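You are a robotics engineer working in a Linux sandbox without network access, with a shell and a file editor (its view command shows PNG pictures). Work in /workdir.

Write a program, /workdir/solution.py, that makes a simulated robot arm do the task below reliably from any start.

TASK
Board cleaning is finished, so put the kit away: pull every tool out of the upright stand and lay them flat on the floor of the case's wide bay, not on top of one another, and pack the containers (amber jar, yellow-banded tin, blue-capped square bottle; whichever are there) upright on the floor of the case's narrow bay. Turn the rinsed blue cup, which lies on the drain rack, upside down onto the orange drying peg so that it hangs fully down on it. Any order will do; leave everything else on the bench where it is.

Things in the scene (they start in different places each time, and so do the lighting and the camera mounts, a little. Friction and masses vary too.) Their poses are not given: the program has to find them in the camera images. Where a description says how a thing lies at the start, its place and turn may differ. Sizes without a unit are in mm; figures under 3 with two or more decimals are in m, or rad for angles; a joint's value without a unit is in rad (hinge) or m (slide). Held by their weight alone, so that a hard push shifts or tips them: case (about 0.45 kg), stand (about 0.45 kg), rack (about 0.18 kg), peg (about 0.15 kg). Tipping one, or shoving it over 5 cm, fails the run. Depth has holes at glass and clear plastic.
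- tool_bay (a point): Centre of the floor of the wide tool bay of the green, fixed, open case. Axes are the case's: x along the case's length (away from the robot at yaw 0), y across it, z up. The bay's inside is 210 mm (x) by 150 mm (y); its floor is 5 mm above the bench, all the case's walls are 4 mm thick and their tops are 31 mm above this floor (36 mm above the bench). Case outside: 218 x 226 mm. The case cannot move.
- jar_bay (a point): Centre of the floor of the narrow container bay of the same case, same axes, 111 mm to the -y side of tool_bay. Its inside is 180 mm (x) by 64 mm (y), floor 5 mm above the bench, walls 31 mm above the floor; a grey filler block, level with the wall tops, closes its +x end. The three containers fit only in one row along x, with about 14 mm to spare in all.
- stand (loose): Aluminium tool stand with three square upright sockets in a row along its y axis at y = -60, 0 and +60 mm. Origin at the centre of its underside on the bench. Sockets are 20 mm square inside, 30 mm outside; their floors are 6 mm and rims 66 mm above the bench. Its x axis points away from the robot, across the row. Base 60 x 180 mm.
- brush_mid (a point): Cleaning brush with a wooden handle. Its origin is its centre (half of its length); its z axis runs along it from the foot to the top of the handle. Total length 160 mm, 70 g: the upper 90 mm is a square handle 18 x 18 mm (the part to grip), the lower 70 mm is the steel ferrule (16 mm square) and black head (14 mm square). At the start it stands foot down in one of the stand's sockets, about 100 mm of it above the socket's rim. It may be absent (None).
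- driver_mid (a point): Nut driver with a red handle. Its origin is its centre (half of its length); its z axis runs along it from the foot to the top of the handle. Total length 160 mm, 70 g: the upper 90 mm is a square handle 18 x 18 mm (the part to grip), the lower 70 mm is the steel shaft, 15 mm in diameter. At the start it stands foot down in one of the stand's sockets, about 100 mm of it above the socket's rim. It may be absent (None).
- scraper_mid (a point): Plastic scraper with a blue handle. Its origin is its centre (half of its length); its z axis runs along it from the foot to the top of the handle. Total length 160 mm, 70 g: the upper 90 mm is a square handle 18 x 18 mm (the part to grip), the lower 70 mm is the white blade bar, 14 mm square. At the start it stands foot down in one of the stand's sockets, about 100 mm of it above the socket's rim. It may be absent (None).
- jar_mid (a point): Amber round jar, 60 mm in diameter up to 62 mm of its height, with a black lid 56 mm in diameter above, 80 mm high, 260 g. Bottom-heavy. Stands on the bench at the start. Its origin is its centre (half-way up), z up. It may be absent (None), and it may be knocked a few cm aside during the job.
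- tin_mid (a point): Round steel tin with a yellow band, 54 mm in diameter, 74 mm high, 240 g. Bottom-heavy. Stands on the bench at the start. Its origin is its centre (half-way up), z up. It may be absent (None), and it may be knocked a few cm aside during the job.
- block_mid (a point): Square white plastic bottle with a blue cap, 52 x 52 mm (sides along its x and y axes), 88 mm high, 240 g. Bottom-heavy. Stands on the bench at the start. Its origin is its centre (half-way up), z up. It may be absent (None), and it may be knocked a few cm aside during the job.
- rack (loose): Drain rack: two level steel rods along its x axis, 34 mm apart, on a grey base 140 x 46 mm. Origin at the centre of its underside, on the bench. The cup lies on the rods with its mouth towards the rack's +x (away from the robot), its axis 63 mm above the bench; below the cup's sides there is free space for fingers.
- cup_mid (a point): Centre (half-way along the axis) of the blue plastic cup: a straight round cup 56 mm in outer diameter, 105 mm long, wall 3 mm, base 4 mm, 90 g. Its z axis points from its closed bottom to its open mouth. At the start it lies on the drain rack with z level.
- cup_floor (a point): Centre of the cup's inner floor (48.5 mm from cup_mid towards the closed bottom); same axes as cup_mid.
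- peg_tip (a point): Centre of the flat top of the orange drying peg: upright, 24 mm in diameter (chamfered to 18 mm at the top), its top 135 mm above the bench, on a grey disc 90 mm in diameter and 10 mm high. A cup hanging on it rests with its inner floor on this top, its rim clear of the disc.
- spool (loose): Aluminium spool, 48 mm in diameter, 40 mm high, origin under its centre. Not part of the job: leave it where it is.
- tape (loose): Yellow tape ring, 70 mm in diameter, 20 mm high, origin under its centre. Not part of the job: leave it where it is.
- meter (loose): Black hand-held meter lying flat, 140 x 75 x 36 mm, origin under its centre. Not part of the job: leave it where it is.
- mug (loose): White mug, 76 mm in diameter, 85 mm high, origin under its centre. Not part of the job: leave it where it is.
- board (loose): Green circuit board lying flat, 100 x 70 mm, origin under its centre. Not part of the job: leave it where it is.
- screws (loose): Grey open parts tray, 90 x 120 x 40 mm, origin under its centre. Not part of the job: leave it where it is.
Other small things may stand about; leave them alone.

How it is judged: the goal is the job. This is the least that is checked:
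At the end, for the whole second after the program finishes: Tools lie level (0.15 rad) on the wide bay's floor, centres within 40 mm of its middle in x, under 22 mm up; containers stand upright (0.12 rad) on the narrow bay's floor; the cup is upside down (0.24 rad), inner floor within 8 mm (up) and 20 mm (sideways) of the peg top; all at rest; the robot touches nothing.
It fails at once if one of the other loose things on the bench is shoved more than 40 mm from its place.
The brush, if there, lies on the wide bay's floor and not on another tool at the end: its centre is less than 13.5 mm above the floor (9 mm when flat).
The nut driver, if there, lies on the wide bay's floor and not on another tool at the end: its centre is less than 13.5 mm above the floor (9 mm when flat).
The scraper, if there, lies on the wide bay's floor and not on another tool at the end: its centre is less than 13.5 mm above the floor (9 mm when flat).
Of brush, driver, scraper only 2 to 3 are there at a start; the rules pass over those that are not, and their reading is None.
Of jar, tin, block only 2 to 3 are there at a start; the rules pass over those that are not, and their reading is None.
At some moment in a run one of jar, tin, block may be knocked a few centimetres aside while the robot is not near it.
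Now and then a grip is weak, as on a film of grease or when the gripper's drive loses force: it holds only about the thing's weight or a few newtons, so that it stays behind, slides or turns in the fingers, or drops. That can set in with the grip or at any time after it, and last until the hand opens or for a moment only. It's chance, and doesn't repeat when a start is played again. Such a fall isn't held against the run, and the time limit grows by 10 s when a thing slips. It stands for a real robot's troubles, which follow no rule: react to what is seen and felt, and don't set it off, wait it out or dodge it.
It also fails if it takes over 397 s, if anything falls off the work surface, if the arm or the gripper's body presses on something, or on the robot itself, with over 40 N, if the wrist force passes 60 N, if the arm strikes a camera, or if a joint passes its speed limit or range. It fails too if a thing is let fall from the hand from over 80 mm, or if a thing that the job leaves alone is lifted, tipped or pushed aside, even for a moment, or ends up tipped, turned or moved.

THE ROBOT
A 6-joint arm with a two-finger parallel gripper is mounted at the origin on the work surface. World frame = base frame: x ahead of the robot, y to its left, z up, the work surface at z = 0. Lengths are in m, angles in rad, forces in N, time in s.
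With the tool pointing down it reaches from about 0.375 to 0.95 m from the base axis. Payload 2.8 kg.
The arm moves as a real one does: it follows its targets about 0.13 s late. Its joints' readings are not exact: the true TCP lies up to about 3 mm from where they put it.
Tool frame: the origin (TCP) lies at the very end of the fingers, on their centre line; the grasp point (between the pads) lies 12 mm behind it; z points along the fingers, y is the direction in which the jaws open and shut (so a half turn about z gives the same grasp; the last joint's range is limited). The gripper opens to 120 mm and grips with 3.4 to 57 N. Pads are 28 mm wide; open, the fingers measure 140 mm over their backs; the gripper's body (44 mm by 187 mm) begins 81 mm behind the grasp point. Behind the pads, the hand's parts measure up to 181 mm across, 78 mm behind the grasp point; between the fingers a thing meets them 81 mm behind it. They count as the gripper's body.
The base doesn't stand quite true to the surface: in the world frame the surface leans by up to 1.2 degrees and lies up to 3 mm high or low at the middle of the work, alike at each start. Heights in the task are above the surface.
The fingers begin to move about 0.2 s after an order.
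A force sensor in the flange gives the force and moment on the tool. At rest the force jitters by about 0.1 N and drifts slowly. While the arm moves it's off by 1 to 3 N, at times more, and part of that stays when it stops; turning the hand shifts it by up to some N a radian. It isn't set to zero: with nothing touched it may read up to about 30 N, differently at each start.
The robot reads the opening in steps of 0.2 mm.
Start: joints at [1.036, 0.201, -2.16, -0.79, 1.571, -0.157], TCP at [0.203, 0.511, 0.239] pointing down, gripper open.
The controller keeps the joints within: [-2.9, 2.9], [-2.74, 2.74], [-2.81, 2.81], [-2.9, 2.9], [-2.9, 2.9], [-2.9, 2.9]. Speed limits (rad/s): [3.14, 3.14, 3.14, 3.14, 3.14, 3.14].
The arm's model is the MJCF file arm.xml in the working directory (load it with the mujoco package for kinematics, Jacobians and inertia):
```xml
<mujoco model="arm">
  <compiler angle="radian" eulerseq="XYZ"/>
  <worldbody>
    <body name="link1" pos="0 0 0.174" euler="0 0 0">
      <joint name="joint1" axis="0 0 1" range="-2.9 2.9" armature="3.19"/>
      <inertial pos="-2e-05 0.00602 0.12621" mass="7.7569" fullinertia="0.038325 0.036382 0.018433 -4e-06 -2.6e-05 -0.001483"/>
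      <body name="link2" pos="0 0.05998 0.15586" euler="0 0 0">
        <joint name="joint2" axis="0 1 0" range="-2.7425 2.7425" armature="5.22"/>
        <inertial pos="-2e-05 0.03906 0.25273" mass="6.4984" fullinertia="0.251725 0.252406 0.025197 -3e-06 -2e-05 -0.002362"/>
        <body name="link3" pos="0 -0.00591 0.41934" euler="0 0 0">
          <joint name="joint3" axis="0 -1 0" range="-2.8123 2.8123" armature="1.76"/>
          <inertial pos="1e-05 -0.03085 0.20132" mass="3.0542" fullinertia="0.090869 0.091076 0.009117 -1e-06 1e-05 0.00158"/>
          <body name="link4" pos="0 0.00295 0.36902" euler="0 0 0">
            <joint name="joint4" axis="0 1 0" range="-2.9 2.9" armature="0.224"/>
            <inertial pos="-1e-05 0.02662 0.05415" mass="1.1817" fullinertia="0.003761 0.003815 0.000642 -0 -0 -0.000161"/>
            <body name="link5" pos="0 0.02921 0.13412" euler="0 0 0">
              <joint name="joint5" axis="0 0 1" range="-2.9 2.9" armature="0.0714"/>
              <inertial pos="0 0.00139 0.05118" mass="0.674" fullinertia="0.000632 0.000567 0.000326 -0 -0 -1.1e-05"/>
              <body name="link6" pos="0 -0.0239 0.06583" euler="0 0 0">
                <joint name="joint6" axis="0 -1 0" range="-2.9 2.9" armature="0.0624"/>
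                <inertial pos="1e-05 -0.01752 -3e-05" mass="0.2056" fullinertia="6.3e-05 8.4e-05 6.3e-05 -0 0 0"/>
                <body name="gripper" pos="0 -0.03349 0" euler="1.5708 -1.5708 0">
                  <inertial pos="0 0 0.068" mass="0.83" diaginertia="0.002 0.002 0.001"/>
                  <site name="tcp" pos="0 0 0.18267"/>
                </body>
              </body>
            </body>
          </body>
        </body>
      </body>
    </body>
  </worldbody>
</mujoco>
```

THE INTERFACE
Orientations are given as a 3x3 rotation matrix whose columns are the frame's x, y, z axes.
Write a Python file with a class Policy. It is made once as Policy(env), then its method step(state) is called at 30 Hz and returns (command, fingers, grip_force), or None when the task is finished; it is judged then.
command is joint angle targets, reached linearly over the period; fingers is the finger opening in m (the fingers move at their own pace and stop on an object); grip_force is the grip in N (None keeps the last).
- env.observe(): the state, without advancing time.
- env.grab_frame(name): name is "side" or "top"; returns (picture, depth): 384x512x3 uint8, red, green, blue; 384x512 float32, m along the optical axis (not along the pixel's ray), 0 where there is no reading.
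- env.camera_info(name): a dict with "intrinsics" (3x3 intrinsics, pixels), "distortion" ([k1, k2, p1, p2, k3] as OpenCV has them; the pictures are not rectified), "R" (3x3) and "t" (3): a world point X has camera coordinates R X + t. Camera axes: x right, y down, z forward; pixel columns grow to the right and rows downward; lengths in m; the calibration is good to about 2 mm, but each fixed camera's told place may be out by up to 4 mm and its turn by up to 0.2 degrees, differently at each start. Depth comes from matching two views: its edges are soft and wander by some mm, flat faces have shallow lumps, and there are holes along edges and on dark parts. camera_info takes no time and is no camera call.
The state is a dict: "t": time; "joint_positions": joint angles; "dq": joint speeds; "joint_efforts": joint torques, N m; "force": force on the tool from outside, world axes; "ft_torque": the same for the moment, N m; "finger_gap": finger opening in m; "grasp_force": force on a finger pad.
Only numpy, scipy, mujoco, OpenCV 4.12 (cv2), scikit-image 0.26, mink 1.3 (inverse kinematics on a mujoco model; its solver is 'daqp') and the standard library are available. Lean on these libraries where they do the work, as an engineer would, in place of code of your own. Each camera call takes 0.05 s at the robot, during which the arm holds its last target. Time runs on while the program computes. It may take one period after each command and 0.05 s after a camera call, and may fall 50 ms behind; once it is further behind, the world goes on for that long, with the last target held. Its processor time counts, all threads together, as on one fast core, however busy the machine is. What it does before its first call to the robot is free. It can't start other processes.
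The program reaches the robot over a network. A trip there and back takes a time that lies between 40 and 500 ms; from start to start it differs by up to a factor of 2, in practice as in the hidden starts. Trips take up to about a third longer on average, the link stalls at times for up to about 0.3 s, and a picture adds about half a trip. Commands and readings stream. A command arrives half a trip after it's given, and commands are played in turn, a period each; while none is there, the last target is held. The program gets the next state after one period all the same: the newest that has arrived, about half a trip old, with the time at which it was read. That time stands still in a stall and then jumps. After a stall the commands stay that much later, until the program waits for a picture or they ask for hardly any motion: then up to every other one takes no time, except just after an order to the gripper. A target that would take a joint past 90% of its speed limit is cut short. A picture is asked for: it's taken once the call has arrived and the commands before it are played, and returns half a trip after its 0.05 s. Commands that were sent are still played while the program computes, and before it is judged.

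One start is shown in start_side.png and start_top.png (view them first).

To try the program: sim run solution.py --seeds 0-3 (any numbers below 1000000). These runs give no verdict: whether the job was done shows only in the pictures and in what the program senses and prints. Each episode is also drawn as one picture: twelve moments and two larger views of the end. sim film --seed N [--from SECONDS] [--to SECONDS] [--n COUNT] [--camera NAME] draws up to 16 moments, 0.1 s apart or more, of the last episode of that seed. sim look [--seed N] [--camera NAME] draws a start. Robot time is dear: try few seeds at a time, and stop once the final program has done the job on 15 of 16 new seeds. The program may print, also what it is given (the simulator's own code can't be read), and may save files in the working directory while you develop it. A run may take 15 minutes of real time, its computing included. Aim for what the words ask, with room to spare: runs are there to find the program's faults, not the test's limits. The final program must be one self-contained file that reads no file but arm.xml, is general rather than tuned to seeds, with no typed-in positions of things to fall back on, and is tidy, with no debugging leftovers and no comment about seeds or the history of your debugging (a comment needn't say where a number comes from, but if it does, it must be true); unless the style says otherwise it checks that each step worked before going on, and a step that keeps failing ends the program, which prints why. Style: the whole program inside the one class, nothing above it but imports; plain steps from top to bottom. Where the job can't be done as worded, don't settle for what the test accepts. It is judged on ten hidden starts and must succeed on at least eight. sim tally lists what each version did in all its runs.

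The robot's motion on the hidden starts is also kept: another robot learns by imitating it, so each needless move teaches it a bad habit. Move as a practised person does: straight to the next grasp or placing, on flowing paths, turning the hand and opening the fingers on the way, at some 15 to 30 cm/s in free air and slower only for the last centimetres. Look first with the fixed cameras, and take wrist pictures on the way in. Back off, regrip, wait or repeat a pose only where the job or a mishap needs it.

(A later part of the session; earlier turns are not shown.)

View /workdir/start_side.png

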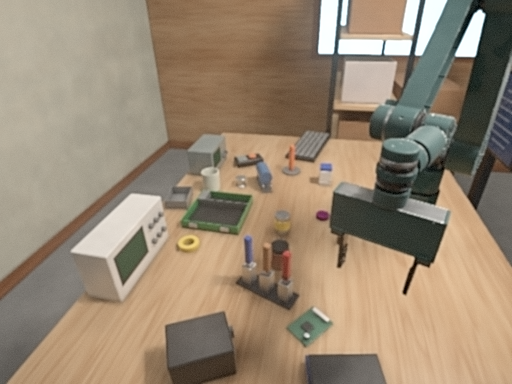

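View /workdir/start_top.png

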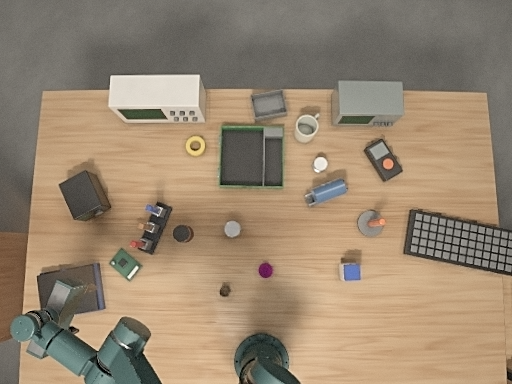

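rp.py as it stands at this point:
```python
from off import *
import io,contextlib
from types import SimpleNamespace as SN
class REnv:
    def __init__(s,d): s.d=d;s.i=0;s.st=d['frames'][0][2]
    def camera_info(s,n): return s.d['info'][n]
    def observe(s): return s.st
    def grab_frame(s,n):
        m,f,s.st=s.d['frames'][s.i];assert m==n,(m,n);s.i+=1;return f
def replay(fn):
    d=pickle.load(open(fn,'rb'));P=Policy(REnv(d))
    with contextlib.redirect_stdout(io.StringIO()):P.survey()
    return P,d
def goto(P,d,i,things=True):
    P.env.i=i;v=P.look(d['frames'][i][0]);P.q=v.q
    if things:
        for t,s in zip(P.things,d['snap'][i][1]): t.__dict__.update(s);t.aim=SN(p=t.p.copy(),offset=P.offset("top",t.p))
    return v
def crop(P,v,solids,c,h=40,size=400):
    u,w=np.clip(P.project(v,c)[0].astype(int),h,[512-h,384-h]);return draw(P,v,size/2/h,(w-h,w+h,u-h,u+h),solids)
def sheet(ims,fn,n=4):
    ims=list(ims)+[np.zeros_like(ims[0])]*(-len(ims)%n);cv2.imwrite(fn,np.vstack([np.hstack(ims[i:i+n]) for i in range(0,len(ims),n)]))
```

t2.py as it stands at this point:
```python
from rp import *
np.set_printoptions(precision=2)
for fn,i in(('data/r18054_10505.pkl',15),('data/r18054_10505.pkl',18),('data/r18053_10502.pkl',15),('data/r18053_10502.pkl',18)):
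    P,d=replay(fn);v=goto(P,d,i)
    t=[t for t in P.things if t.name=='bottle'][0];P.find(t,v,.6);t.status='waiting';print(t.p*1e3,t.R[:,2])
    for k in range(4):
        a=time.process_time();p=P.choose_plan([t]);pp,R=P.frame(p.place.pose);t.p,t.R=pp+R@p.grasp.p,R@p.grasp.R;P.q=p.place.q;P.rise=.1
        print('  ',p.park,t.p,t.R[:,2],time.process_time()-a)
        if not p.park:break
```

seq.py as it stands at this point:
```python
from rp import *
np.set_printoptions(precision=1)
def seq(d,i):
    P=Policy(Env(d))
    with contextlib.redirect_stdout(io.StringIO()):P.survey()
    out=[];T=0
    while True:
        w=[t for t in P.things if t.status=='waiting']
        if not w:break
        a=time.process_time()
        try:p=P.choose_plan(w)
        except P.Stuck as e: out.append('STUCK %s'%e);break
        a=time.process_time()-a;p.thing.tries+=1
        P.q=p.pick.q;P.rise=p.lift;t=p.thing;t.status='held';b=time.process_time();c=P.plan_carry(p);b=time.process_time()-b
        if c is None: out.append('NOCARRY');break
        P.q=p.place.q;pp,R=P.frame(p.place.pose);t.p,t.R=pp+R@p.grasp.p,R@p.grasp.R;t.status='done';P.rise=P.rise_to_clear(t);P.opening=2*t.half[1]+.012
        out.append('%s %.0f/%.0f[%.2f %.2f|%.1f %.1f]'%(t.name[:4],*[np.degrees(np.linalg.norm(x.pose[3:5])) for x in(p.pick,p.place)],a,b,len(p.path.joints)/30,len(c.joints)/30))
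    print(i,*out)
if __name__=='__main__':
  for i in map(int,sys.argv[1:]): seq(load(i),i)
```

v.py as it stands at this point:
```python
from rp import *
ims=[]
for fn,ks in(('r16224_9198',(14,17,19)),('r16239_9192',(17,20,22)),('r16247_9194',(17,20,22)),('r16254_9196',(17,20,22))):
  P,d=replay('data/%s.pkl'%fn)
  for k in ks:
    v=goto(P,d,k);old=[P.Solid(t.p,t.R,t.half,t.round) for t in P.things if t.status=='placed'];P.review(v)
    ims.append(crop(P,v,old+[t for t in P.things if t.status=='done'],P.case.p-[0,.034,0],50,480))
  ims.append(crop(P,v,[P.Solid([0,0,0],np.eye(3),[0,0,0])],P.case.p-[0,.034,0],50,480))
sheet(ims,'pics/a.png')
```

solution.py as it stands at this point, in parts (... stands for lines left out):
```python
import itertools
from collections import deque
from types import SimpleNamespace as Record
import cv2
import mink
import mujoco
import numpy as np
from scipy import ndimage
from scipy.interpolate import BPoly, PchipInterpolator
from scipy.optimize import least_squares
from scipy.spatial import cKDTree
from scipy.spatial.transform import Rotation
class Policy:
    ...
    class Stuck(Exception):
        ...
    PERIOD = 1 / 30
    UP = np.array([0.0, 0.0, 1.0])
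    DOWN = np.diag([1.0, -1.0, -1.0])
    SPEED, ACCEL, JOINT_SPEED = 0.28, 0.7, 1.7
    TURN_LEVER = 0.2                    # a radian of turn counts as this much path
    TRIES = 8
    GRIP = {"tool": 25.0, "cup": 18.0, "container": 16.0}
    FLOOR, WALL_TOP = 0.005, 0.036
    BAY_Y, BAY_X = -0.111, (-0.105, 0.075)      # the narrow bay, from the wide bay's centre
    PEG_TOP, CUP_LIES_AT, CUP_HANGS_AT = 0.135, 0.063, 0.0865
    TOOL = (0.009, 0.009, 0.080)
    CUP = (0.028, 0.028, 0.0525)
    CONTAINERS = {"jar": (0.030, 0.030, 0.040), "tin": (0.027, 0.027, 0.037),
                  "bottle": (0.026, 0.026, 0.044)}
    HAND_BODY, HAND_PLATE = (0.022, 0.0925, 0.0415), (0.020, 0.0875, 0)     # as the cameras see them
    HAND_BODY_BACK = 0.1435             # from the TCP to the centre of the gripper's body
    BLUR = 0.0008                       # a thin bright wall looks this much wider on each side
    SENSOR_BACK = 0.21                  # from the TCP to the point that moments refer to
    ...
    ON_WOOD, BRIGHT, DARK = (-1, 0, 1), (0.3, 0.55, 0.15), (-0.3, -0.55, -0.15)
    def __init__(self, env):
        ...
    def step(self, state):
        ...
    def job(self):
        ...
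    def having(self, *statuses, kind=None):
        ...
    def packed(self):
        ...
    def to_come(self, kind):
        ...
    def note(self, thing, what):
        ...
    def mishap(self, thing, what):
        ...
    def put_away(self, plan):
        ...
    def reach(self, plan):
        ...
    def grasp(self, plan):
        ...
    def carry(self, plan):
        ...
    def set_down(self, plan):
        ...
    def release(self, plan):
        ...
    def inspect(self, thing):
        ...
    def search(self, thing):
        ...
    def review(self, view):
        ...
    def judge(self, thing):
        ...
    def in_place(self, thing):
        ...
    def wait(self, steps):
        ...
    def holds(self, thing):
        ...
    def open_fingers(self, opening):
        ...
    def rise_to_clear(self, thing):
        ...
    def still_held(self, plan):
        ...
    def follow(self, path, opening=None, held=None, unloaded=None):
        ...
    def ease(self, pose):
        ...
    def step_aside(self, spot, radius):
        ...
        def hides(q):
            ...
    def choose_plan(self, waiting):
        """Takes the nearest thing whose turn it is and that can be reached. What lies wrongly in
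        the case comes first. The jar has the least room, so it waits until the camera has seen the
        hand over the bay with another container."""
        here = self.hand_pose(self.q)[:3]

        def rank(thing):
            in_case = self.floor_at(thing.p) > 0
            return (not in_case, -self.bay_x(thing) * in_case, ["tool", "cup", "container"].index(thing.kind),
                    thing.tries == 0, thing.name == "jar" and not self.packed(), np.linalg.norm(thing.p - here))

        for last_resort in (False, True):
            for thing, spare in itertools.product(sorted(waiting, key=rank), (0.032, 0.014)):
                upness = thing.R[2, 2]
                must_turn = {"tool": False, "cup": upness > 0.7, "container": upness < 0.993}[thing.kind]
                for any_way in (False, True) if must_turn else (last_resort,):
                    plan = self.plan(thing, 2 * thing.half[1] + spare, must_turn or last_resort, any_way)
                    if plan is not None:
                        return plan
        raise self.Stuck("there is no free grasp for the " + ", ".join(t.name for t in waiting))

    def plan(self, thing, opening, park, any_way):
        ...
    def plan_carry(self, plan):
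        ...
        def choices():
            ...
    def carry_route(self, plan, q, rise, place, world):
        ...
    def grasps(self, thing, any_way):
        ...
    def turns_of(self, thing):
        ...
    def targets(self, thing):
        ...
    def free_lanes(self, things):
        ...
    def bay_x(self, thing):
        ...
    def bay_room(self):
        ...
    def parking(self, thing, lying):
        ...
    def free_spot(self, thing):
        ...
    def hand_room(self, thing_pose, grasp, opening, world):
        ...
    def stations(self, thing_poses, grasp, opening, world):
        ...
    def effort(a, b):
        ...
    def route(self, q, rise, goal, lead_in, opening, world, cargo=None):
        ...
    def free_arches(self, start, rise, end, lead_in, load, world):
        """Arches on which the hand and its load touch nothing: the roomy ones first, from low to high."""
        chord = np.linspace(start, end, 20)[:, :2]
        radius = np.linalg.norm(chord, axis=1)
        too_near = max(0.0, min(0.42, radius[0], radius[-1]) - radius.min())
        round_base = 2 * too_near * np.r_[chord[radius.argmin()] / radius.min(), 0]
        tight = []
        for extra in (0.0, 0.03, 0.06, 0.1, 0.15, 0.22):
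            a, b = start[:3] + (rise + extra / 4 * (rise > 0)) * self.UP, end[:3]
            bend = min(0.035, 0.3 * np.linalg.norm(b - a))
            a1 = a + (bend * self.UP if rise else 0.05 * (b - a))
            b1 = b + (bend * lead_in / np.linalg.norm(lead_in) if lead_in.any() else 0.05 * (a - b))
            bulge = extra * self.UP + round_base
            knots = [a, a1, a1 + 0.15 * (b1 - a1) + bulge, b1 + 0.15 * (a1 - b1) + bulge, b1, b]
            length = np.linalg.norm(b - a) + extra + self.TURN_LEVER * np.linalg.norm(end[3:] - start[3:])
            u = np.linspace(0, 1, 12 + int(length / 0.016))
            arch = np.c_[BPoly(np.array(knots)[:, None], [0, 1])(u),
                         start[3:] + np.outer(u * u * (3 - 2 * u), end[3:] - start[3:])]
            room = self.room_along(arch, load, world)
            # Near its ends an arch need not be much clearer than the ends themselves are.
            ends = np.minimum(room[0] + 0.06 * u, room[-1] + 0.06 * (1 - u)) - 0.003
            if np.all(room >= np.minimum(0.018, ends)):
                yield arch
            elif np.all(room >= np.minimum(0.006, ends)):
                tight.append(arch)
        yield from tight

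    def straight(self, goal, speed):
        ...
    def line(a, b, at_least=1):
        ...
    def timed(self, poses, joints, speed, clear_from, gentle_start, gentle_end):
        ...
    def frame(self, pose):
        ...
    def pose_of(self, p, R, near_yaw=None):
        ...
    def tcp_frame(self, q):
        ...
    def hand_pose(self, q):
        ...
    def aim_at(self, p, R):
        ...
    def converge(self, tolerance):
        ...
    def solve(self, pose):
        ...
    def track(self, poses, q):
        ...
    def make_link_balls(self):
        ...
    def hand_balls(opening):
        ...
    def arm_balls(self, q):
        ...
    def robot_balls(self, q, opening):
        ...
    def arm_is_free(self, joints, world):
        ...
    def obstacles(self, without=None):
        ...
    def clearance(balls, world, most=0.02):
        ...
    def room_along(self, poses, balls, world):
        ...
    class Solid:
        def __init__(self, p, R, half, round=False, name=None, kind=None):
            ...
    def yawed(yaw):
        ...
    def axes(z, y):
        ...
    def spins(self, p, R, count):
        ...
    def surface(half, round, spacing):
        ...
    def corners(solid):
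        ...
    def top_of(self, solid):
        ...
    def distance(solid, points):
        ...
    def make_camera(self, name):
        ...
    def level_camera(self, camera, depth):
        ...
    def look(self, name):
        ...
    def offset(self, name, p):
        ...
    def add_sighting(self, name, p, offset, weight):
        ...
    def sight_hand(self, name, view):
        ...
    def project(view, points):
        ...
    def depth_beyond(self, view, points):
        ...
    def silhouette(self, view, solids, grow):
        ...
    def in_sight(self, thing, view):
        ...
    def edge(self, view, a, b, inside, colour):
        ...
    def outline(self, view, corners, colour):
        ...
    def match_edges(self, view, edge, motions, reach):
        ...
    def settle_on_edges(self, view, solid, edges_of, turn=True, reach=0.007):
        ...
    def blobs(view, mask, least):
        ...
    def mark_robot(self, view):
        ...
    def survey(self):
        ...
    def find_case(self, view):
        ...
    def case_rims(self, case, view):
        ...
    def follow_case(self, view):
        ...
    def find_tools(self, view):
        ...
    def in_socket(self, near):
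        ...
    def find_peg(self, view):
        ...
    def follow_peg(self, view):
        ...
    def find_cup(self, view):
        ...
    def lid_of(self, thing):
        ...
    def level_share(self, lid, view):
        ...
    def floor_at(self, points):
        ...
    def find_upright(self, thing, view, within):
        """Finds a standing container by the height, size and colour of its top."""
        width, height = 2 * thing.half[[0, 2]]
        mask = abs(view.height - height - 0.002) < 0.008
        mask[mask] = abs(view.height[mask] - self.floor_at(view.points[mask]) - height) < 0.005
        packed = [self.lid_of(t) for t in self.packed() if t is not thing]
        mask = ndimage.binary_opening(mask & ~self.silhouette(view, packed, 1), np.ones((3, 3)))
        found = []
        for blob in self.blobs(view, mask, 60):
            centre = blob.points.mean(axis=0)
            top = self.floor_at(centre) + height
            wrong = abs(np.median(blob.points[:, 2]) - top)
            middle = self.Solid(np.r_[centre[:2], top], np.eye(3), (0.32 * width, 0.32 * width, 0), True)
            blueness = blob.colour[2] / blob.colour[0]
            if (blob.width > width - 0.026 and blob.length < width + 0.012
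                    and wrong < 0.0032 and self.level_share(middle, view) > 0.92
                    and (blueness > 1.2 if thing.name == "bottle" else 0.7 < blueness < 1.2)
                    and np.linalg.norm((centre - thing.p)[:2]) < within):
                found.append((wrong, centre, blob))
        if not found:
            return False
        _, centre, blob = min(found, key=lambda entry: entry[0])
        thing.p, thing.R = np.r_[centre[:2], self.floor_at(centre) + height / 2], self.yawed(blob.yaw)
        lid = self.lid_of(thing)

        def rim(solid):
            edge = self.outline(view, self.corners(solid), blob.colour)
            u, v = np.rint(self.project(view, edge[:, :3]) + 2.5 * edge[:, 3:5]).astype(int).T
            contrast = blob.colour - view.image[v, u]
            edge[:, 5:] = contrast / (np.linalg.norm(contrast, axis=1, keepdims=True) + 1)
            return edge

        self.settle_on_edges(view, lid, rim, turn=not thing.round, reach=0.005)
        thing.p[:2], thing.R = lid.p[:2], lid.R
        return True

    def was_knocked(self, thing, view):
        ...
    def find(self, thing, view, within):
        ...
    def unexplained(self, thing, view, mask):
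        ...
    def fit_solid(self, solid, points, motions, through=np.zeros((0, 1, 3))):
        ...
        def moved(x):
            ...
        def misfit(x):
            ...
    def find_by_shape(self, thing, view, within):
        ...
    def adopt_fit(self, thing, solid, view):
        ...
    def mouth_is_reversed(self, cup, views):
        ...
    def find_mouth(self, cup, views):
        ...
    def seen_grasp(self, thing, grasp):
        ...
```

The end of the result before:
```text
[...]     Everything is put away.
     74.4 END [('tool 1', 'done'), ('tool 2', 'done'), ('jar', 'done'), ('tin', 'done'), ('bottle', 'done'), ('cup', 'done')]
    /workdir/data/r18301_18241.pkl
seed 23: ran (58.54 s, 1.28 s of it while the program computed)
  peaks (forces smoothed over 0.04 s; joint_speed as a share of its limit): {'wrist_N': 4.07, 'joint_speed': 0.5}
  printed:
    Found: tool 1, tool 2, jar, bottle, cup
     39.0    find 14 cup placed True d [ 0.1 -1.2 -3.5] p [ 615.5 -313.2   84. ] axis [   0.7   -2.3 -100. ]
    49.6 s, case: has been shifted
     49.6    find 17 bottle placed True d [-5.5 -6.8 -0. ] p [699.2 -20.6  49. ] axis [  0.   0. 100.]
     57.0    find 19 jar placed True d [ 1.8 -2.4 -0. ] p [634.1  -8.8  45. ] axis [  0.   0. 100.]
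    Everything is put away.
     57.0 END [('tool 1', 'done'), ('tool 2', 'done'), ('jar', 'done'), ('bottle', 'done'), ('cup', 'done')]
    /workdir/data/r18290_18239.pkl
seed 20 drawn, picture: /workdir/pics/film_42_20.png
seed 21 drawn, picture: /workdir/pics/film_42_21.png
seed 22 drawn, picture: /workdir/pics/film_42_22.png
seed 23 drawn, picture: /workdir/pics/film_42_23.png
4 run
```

```bash
cd /workdir && export OMP_NUM_THREADS=1 && cat > e1.py <<'E'
exec(open('ed.py').read())
rep('''        packed = [self.lid_of(t) for t in self.packed() if t is not thing]
''','''        for cup in self.having("waiting", "held", kind="cup"):       # as blue and as high as the bottle
            mask[mask] = self.distance(cup, view.points[mask]) > 0.006
        packed = [self.lid_of(t) for t in self.packed() if t is not thing]
''')
rep('''                    and np.linalg.norm((centre - thing.p)[:2]) < within):
                found.append((wrong, centre, blob))''','''                    and away < within):
                found.append((wrong / 0.003 + away / within, centre, blob))''')
rep('''            blueness = blob.colour[2] / blob.colour[0]
''','''            blueness = blob.colour[2] / blob.colour[0]
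            away = np.linalg.norm((centre - thing.p)[:2])
''')
rep('''and wrong < 0.0032 and self.level_share(middle, view) > 0.92
                    and (blueness > 1.2 if thing.name == "bottle" else 0.7 < blueness < 1.2)
                    and away < within):''','''and away < within and wrong < 0.0032 and self.level_share(middle, view) > 0.92
                    and (blueness > 1.2 if thing.name == "bottle" else 0.7 < blueness < 1.2)):''')
save()
E
python e1.py; cat > t2.py <<'E'
from rp import *
np.set_printoptions(precision=1)
ims=[]
P,d=replay('data/r18301_18241.pkl');v=goto(P,d,9)
t=[t for t in P.things if t.name=='bottle'][0];o=t.p.copy();print(P.find(t,v,.12),(t.p-o)*1e3);ims.append(crop(P,v,P.things,t.p,60,500))
for fn in ('r18314_18234','r18312_18237','r18301_18241','r18290_18239'):
    P,d=replay('data/%s.pkl'%fn)
    for i in range(2,len(d['frames'])):
        v=goto(P,d,i)
        if d['frames'][i][0]=='top':
            c=P.Solid(P.case.p,P.case.R,P.case.half);sc=P.settle_on_edges(v,c,lambda case:P.case_rims(case,v),reach=.014)
            if np.mean(v.robot[P.silhouette(v,P.case_parts,0)])<.15: print(i,((c.p-P.case.p)@P.case.R*1e3)[:2],'%.2f'%sc,end=';')
            P.follow_case(v)
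    print()
    for t in P.things:
        if t.kind=='container':
            a=(t.p-P.case.p)@P.case.R*1e3;P.find_upright(t,v,.02);print(fn,t.name,a,(t.p-P.case.p)@P.case.R*1e3)
    ims.append(crop(P,v,P.case_parts[1:]+P.things,P.case.p+P.case.R@[0,-.08,.04],45,500))
sheet(ims,'pics/a.png',3)
E
python t2.py
```

View /workdir/pics/a.png

```text
True [-0.4 -0.   0. ]
2 [ 0.1 -0. ] 0.86;3 [ 0.1 -0. ] 0.86;6 [ 0.1 -0. ] 0.80;12 [ 0.1 -0. ] 0.79;14 [-0.5 -0.1] 0.78;15 [-0.  -0.1] 0.84;17 [ 0.1 -0. ] 0.84;20 [ 0.1 -0. ] 0.81;23 [ 0.1 -0. ] 0.76;
r18314_18234 jar [ -16.5 -114.6   45. ] [ -15.9 -114.3   45. ]
r18314_18234 tin [ -75. -111.   42.] [ -74.1 -112.3   42. ]
r18314_18234 bottle [  42.  -113.8   49. ] [  42.1 -114.    49. ]
2 [0.1 0.2] 0.77;3 [0.3 0. ] 0.77;6 [0.1 0.2] 0.77;9 [0.1 0.2] 0.70;12 [0.1 0.2] 0.68;14 [0.1 0.2] 0.71;15 [0.1 0.2] 0.72;17 [0.1 0.2] 0.72;20 [-0.   0.1] 0.70;23 [0.1 0.6] 0.69;
r18312_18237 jar [ -68.9 -111.    45. ] [ -63.1 -107.2   45. ]
r18312_18237 tin [  43.1 -111.6   42. ] [  42.9 -111.6   42. ]
r18312_18237 bottle [  -9.9 -107.6   49. ] [  -9.9 -107.4   49. ]
2 [ 0.1 -0. ] 0.77;3 [0.2 0.1] 0.84;6 [0. 0.] 0.83;9 [0.2 0.1] 0.84;11 [ 0.1 -0. ] 0.85;12 [ 0.1 -0. ] 0.85;14 [0.2 0.1] 0.85;15 [ 0.1 -0. ] 0.84;16 [ 0.1 -0. ] 0.85;19 [0.  0.5] 0.79;22 [0.2 0.4] 0.79;24 [0.  0.8] 0.76;
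r18301_18241 jar [  -9.4 -109.9   45. ] [  -5.9 -111.1   45. ]
r18301_18241 tin [ -70.3 -111.    42. ] [ -70.4 -110.9   42. ]
r18301_18241 bottle [  48.7 -108.2   49. ] [  49.2 -106.8   49. ]
2 [-0.1 -0. ] 0.80;3 [0. 0.] 0.80;6 [0. 0.] 0.76;9 [0. 0.] 0.79;11 [0. 0.] 0.80;12 [0. 0.] 0.80;14 [0. 0.] 0.78;17 [-1.  -3.1] 0.80;49.6 s, case: has been shifted

r18290_18239 jar [ -51.4 -111.    45. ] [ -49.7 -113.3   45. ]
r18290_18239 bottle [  16.3 -117.8   49. ] [  16.4 -117.8   49. ]
```

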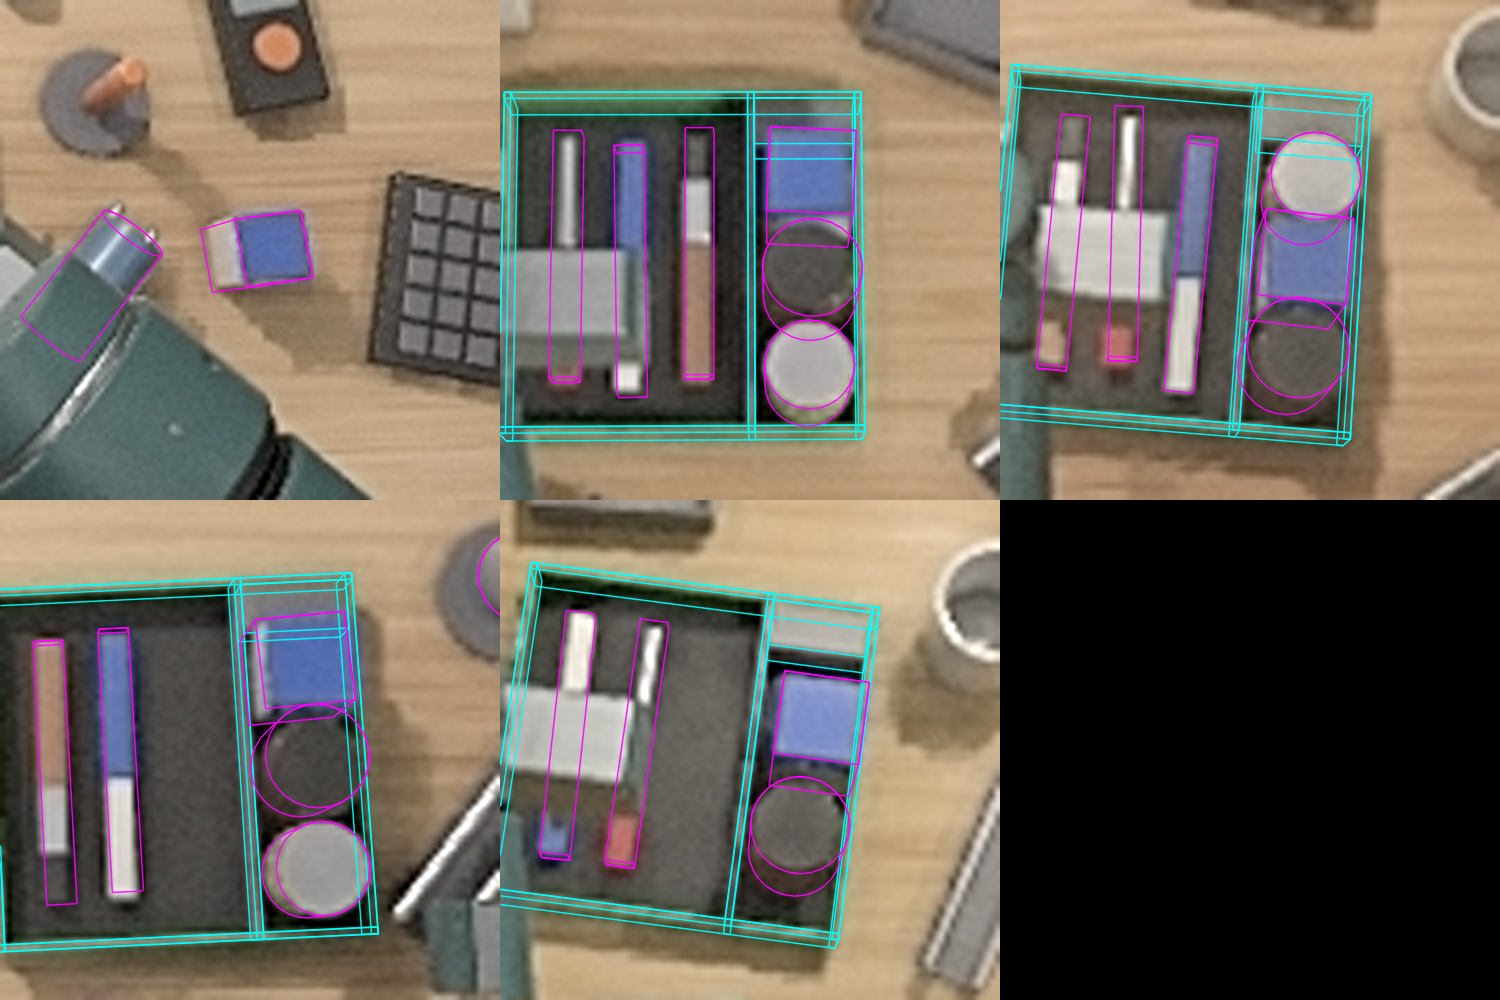

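```bash
cd /workdir && export OMP_NUM_THREADS=1 && cat > e1.py <<'E'
exec(open('ed.py').read())
rep('''the case comes first. The jar has the least room, so it waits until the camera has seen the
        hand over the bay with another container."""''','''the case comes first. The jar comes last: its dark lid hardly shows against the bay's floor,
        so it makes a poor neighbour to aim by."""''')
rep('thing.name == "jar" and not self.packed(),','thing.name == "jar",')
save()
E
python e1.py; grep -n "def rank" -A5 solution.py; cat > t3.py <<'E'
from rp import *
import sys
P,d=replay('data/%s.pkl'%sys.argv[1])
L=d['log'];t=np.array([l[0]['t'] for l in L]);k=np.r_[True,np.diff(t)>1e-3]
L=[l for l,a in zip(L,k) if a];t=t[k]
p=np.array([P.hand_pose(np.array(l[0]['joint_positions'])) for l in L]);v=np.linalg.norm(np.gradient(p[:,:3],t,axis=0),axis=1)
g=np.array([l[0]['finger_gap'] for l in L])
im=np.full((900,1600,3),255,np.uint8)
for r in range(3):
    T=t[-1]/3;m=(t>=r*T)&(t<=(r+1)*T);x=(t[m]-r*T)/T*1600
    for y,c in((v/.35,(0,0,255)),(p[:,2]/.35,(255,0,0)),(g/.35,(0,150,0))): cv2.polylines(im,[np.c_[x,300*r+290-y[m]*280].astype('int32')],False,c,1,cv2.LINE_AA)
    for s in range(int(r*T)+1,int((r+1)*T)+1): cv2.putText(im,str(s),(int((s-r*T)/T*1600),300*r+299),0,.35,(0,0,0))
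cv2.imwrite('pics/a.png',im);print('still share',np.sum(np.gradient(t)*(v<.01))/t[-1])
E
python t3.py r18312_18237
```

View /workdir/pics/a.png

```text
401:        def rank(thing):
402-            in_case = self.floor_at(thing.p) > 0
403-            return (not in_case, -self.bay_x(thing) * in_case, ["tool", "cup", "container"].index(thing.kind),
404-                    thing.tries == 0, thing.name == "jar", np.linalg.norm(thing.p - here))
405-
406-        for last_resort in (False, True):
still share 0.22000429946004618
```

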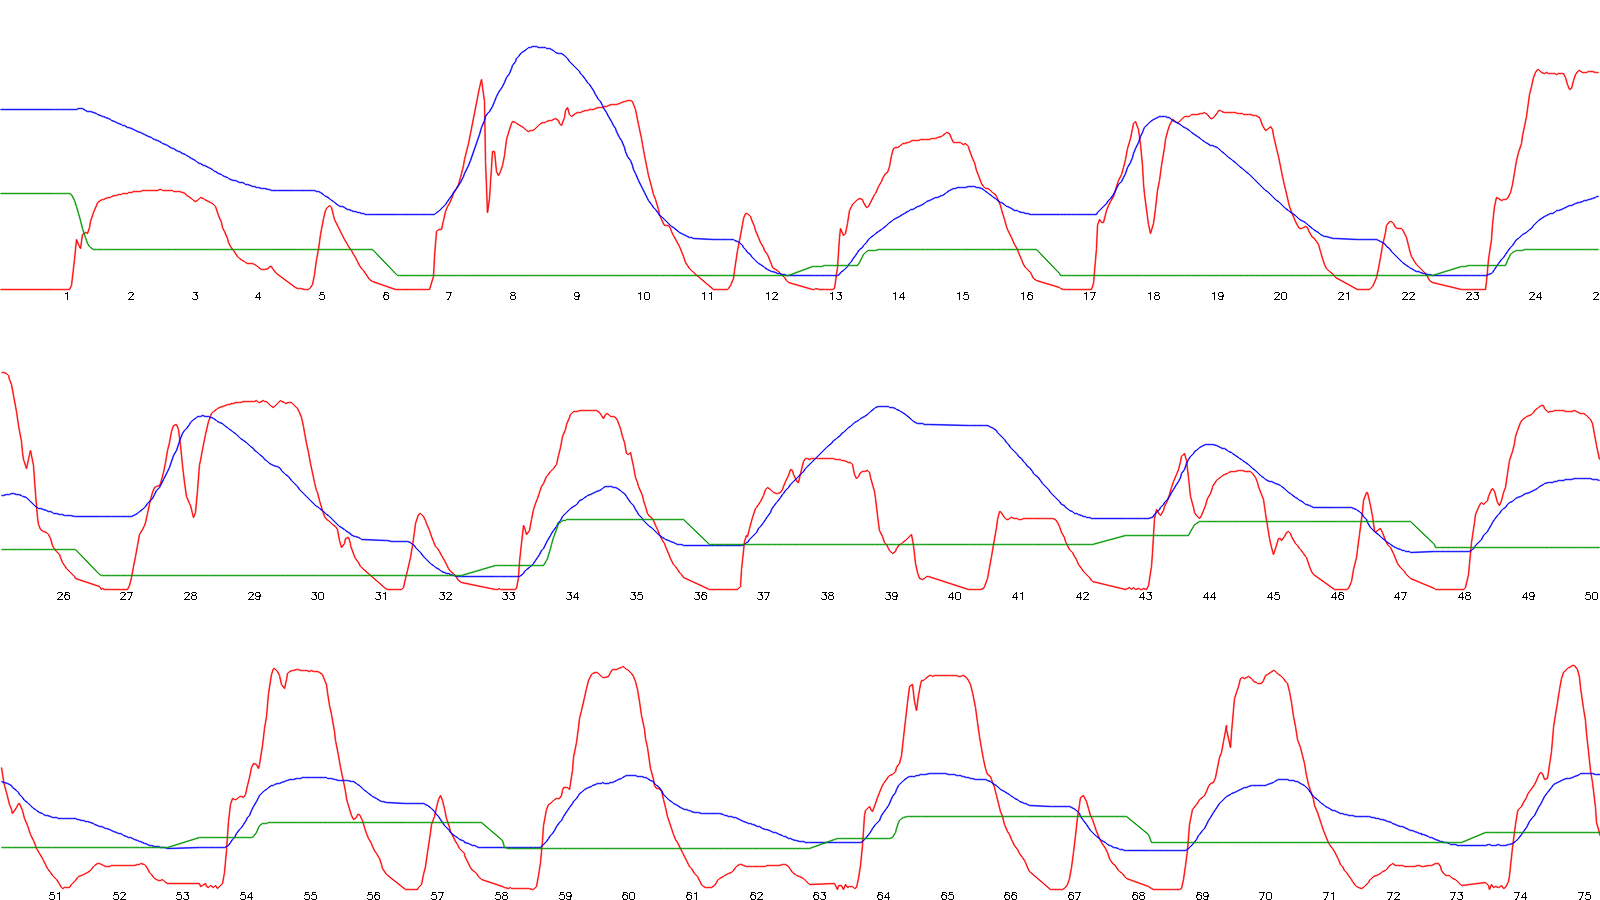

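```bash
cd /workdir && export OMP_NUM_THREADS=1 && cat > t4.py <<'E'
from rp import *
np.set_printoptions(precision=0)
for i in (0,2,6):
    P=Policy(Env(load(i)))
    with contextlib.redirect_stdout(io.StringIO()):P.survey()
    p=P.choose_plan(P.having('waiting'))
    P.q=p.pick.q;P.rise=p.lift;p.thing.status='held';c=P.plan_carry(p)
    x=np.array([P.hand_pose(q) for q in c.joints]);v=np.linalg.norm(np.diff(x[:,:3],axis=0),axis=1)*3000
    print(len(v)/30,'%.3f'%x[:,2].max(),v[::3])
E
python t4.py; cp solution.py keep.py; sed -i 's/np.outer(u \* u \* (3 - 2 \* u), end/np.outer(u ** 3 * (10 - 15 * u + 6 * u * u), end/' solution.py; python t4.py; python seq.py 0 1 2 3 4 5 6 7 8 9 10 11
```

```text
3.7333333333333334 0.271 [ 1.  4.  7.  9. 11. 14. 17. 21. 25. 21. 15. 15. 15. 13. 12. 13. 13. 14. 15. 16. 17. 18. 18. 19. 19. 20. 19. 16. 13. 10.  8.  7.  6.  5.  3.  2.  1.  0.]
4.2 0.271 [ 1.  4.  7.  9. 11. 14. 17. 21. 25. 20. 14. 14. 16. 16. 16. 16. 17. 17. 18. 18. 18. 18. 19. 19. 19. 19. 20. 20. 20. 20. 20. 17. 14. 11.  9.  7.  6.  5.  4.  2.  2.  0.]
4.566666666666666 0.269 [ 1.  4.  7.  9. 11. 14. 17. 21. 24. 20. 13. 13. 15. 16. 16. 16. 16. 17. 17. 17. 18. 18. 18. 18. 18. 19. 19. 19. 19. 19. 19. 19. 19. 20. 19. 16. 12. 10.  8.  7.  6.  5.  3.  2.  1.  0.]
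3.566666666666667 0.216 [ 1.  4.  7.  9. 11. 14. 17. 21. 20. 13.  8.  8. 11. 13. 13. 13. 13. 13. 13. 13. 13. 13. 14. 14. 14. 13. 11. 10.  9.  8.  6.  5.  4.  2.  1.  0.]
4.3 0.305 [ 1.  4.  7.  9. 11. 14. 17. 21. 25. 27. 22. 21. 22. 19. 17. 16. 16. 15. 16. 16. 16. 16. 17. 17. 17. 18. 19. 19. 20. 21. 22. 23. 21. 17. 14. 11.  9.  7.  5.  4.  3.  2.  0.]
4.666666666666667 0.303 [ 1.  4.  7.  9. 11. 14. 17. 21. 25. 26. 20. 20. 22. 19. 17. 16. 16. 16. 16. 16. 16. 16. 16. 16. 16. 16. 17. 17. 18. 18. 18. 19. 20. 21. 22. 22. 19. 16. 13. 10.  8.  6.  5.  3.  2.  1.  0.]
0 tool 55/35[0.12 0.04|3.7 3.6] tool 55/35[0.11 0.03|3.2 3.7] cup 33/57[0.15 0.04|2.7 3.5] bott 0/0[0.05 0.02|4.2 2.6] jar 0/0[0.06 0.02|2.7 2.6]
1 tool 55/35[0.15 0.08|2.5 4.3] tool 45/45[0.10 0.03|2.8 3.7] cup 33/57[0.15 0.04|3.1 3.4] bott 0/0[0.05 0.03|2.7 3.2] tin 0/0[0.05 0.02|2.5 2.3] jar 0/0[0.06 0.03|2.9 2.8]
2 tool 55/35[0.16 0.08|2.8 4.3] tool 45/45[0.10 0.03|2.6 3.6] tool 65/25[0.10 0.03|3.0 3.8] cup 33/57[0.11 0.04|2.5 3.3] bott 0/0[0.06 0.03|4.6 4.1] jar 0/0[0.07 0.03|3.5 3.4]
3 tool 55/35[0.15 0.08|2.6 4.5] tool 55/35[0.10 0.03|3.4 3.8] tool 45/45[0.09 0.03|3.1 3.8] cup 33/57[0.15 0.04|3.2 3.4] tin 0/0[0.07 0.03|3.8 3.0] bott 0/0[0.08 0.06|3.6 3.7] jar 0/0[0.06 0.02|2.4 2.3]
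4 tool 65/25[0.15 0.09|2.3 4.3] tool 55/35[0.13 0.04|3.4 3.9] tool 55/35[0.10 0.04|3.5 4.1] cup 33/57[0.11 0.04|2.7 3.3] tin 0/0[0.06 0.02|3.1 2.5] bott 0/0[0.07 0.05|3.9 3.9]
5 tool 55/35[0.12 0.03|3.0 3.6] tool 55/35[0.11 0.03|3.2 3.8] cup 21/69[0.08 0.04|3.0 3.3] tin 0/0[0.07 0.03|4.2 3.5] bott 0/0[0.05 0.03|3.5 3.5]
6 tool 65/25[0.17 0.10|2.8 4.7] tool 55/35[0.11 0.04|3.0 3.8] tool 65/25[0.10 0.03|3.0 3.9] cup 33/57[0.14 0.04|2.9 3.6] bott 0/0[0.10 0.08|3.2 3.9] tin 0/0[0.11 0.08|3.9 4.0] jar 0/0[0.07 0.03|3.4 3.4]
7 tool 55/35[0.16 0.08|2.7 4.5] tool 55/35[0.11 0.03|3.0 3.7] tool 65/25[0.10 0.03|2.9 3.8] cup 33/57[0.11 0.04|2.7 3.5] bott 0/0[0.06 0.02|4.7 2.9] tin 0/0[0.07 0.03|3.6 3.5] jar 0/0[0.06 0.02|2.7 2.6]
8 tool 55/35[0.15 0.07|2.7 4.2] tool 55/35[0.10 0.03|2.7 3.6] tool 65/25[0.11 0.03|2.8 3.6] cup 33/57[0.16 0.04|3.0 3.5] bott 0/0[0.05 0.03|3.4 3.2] jar 0/0[0.09 0.05|4.0 3.9]
9 tool 55/35[0.12 0.04|3.7 4.2] tool 55/35[0.10 0.03|3.3 3.7] tool 65/25[0.12 0.04|4.1 3.9] cup 33/57[0.21 0.06|2.7 3.2] bott 0/0[0.10 0.03|4.2 2.9] tin 0/0[0.07 0.03|3.8 3.7]
10 tool 55/35[0.11 0.03|2.7 3.5] tool 65/25[0.11 0.03|2.5 3.8] tool 45/45[0.09 0.03|3.0 3.8] cup 33/57[0.13 0.04|3.1 3.5] bott 0/0[0.04 0.02|2.9 2.1] tin 0/0[0.06 0.02|2.7 2.7]
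11 tool 55/35[0.20 0.07|2.9 4.0] tool 55/35[0.13 0.04|3.7 4.2] tool 55/35[0.10 0.04|3.8 4.3] cup 33/57[0.15 0.04|3.1 3.3] jar 0/0[0.30 0.07|5.5 3.4] bott 0/0[0.04 0.02|2.8 2.9]
```

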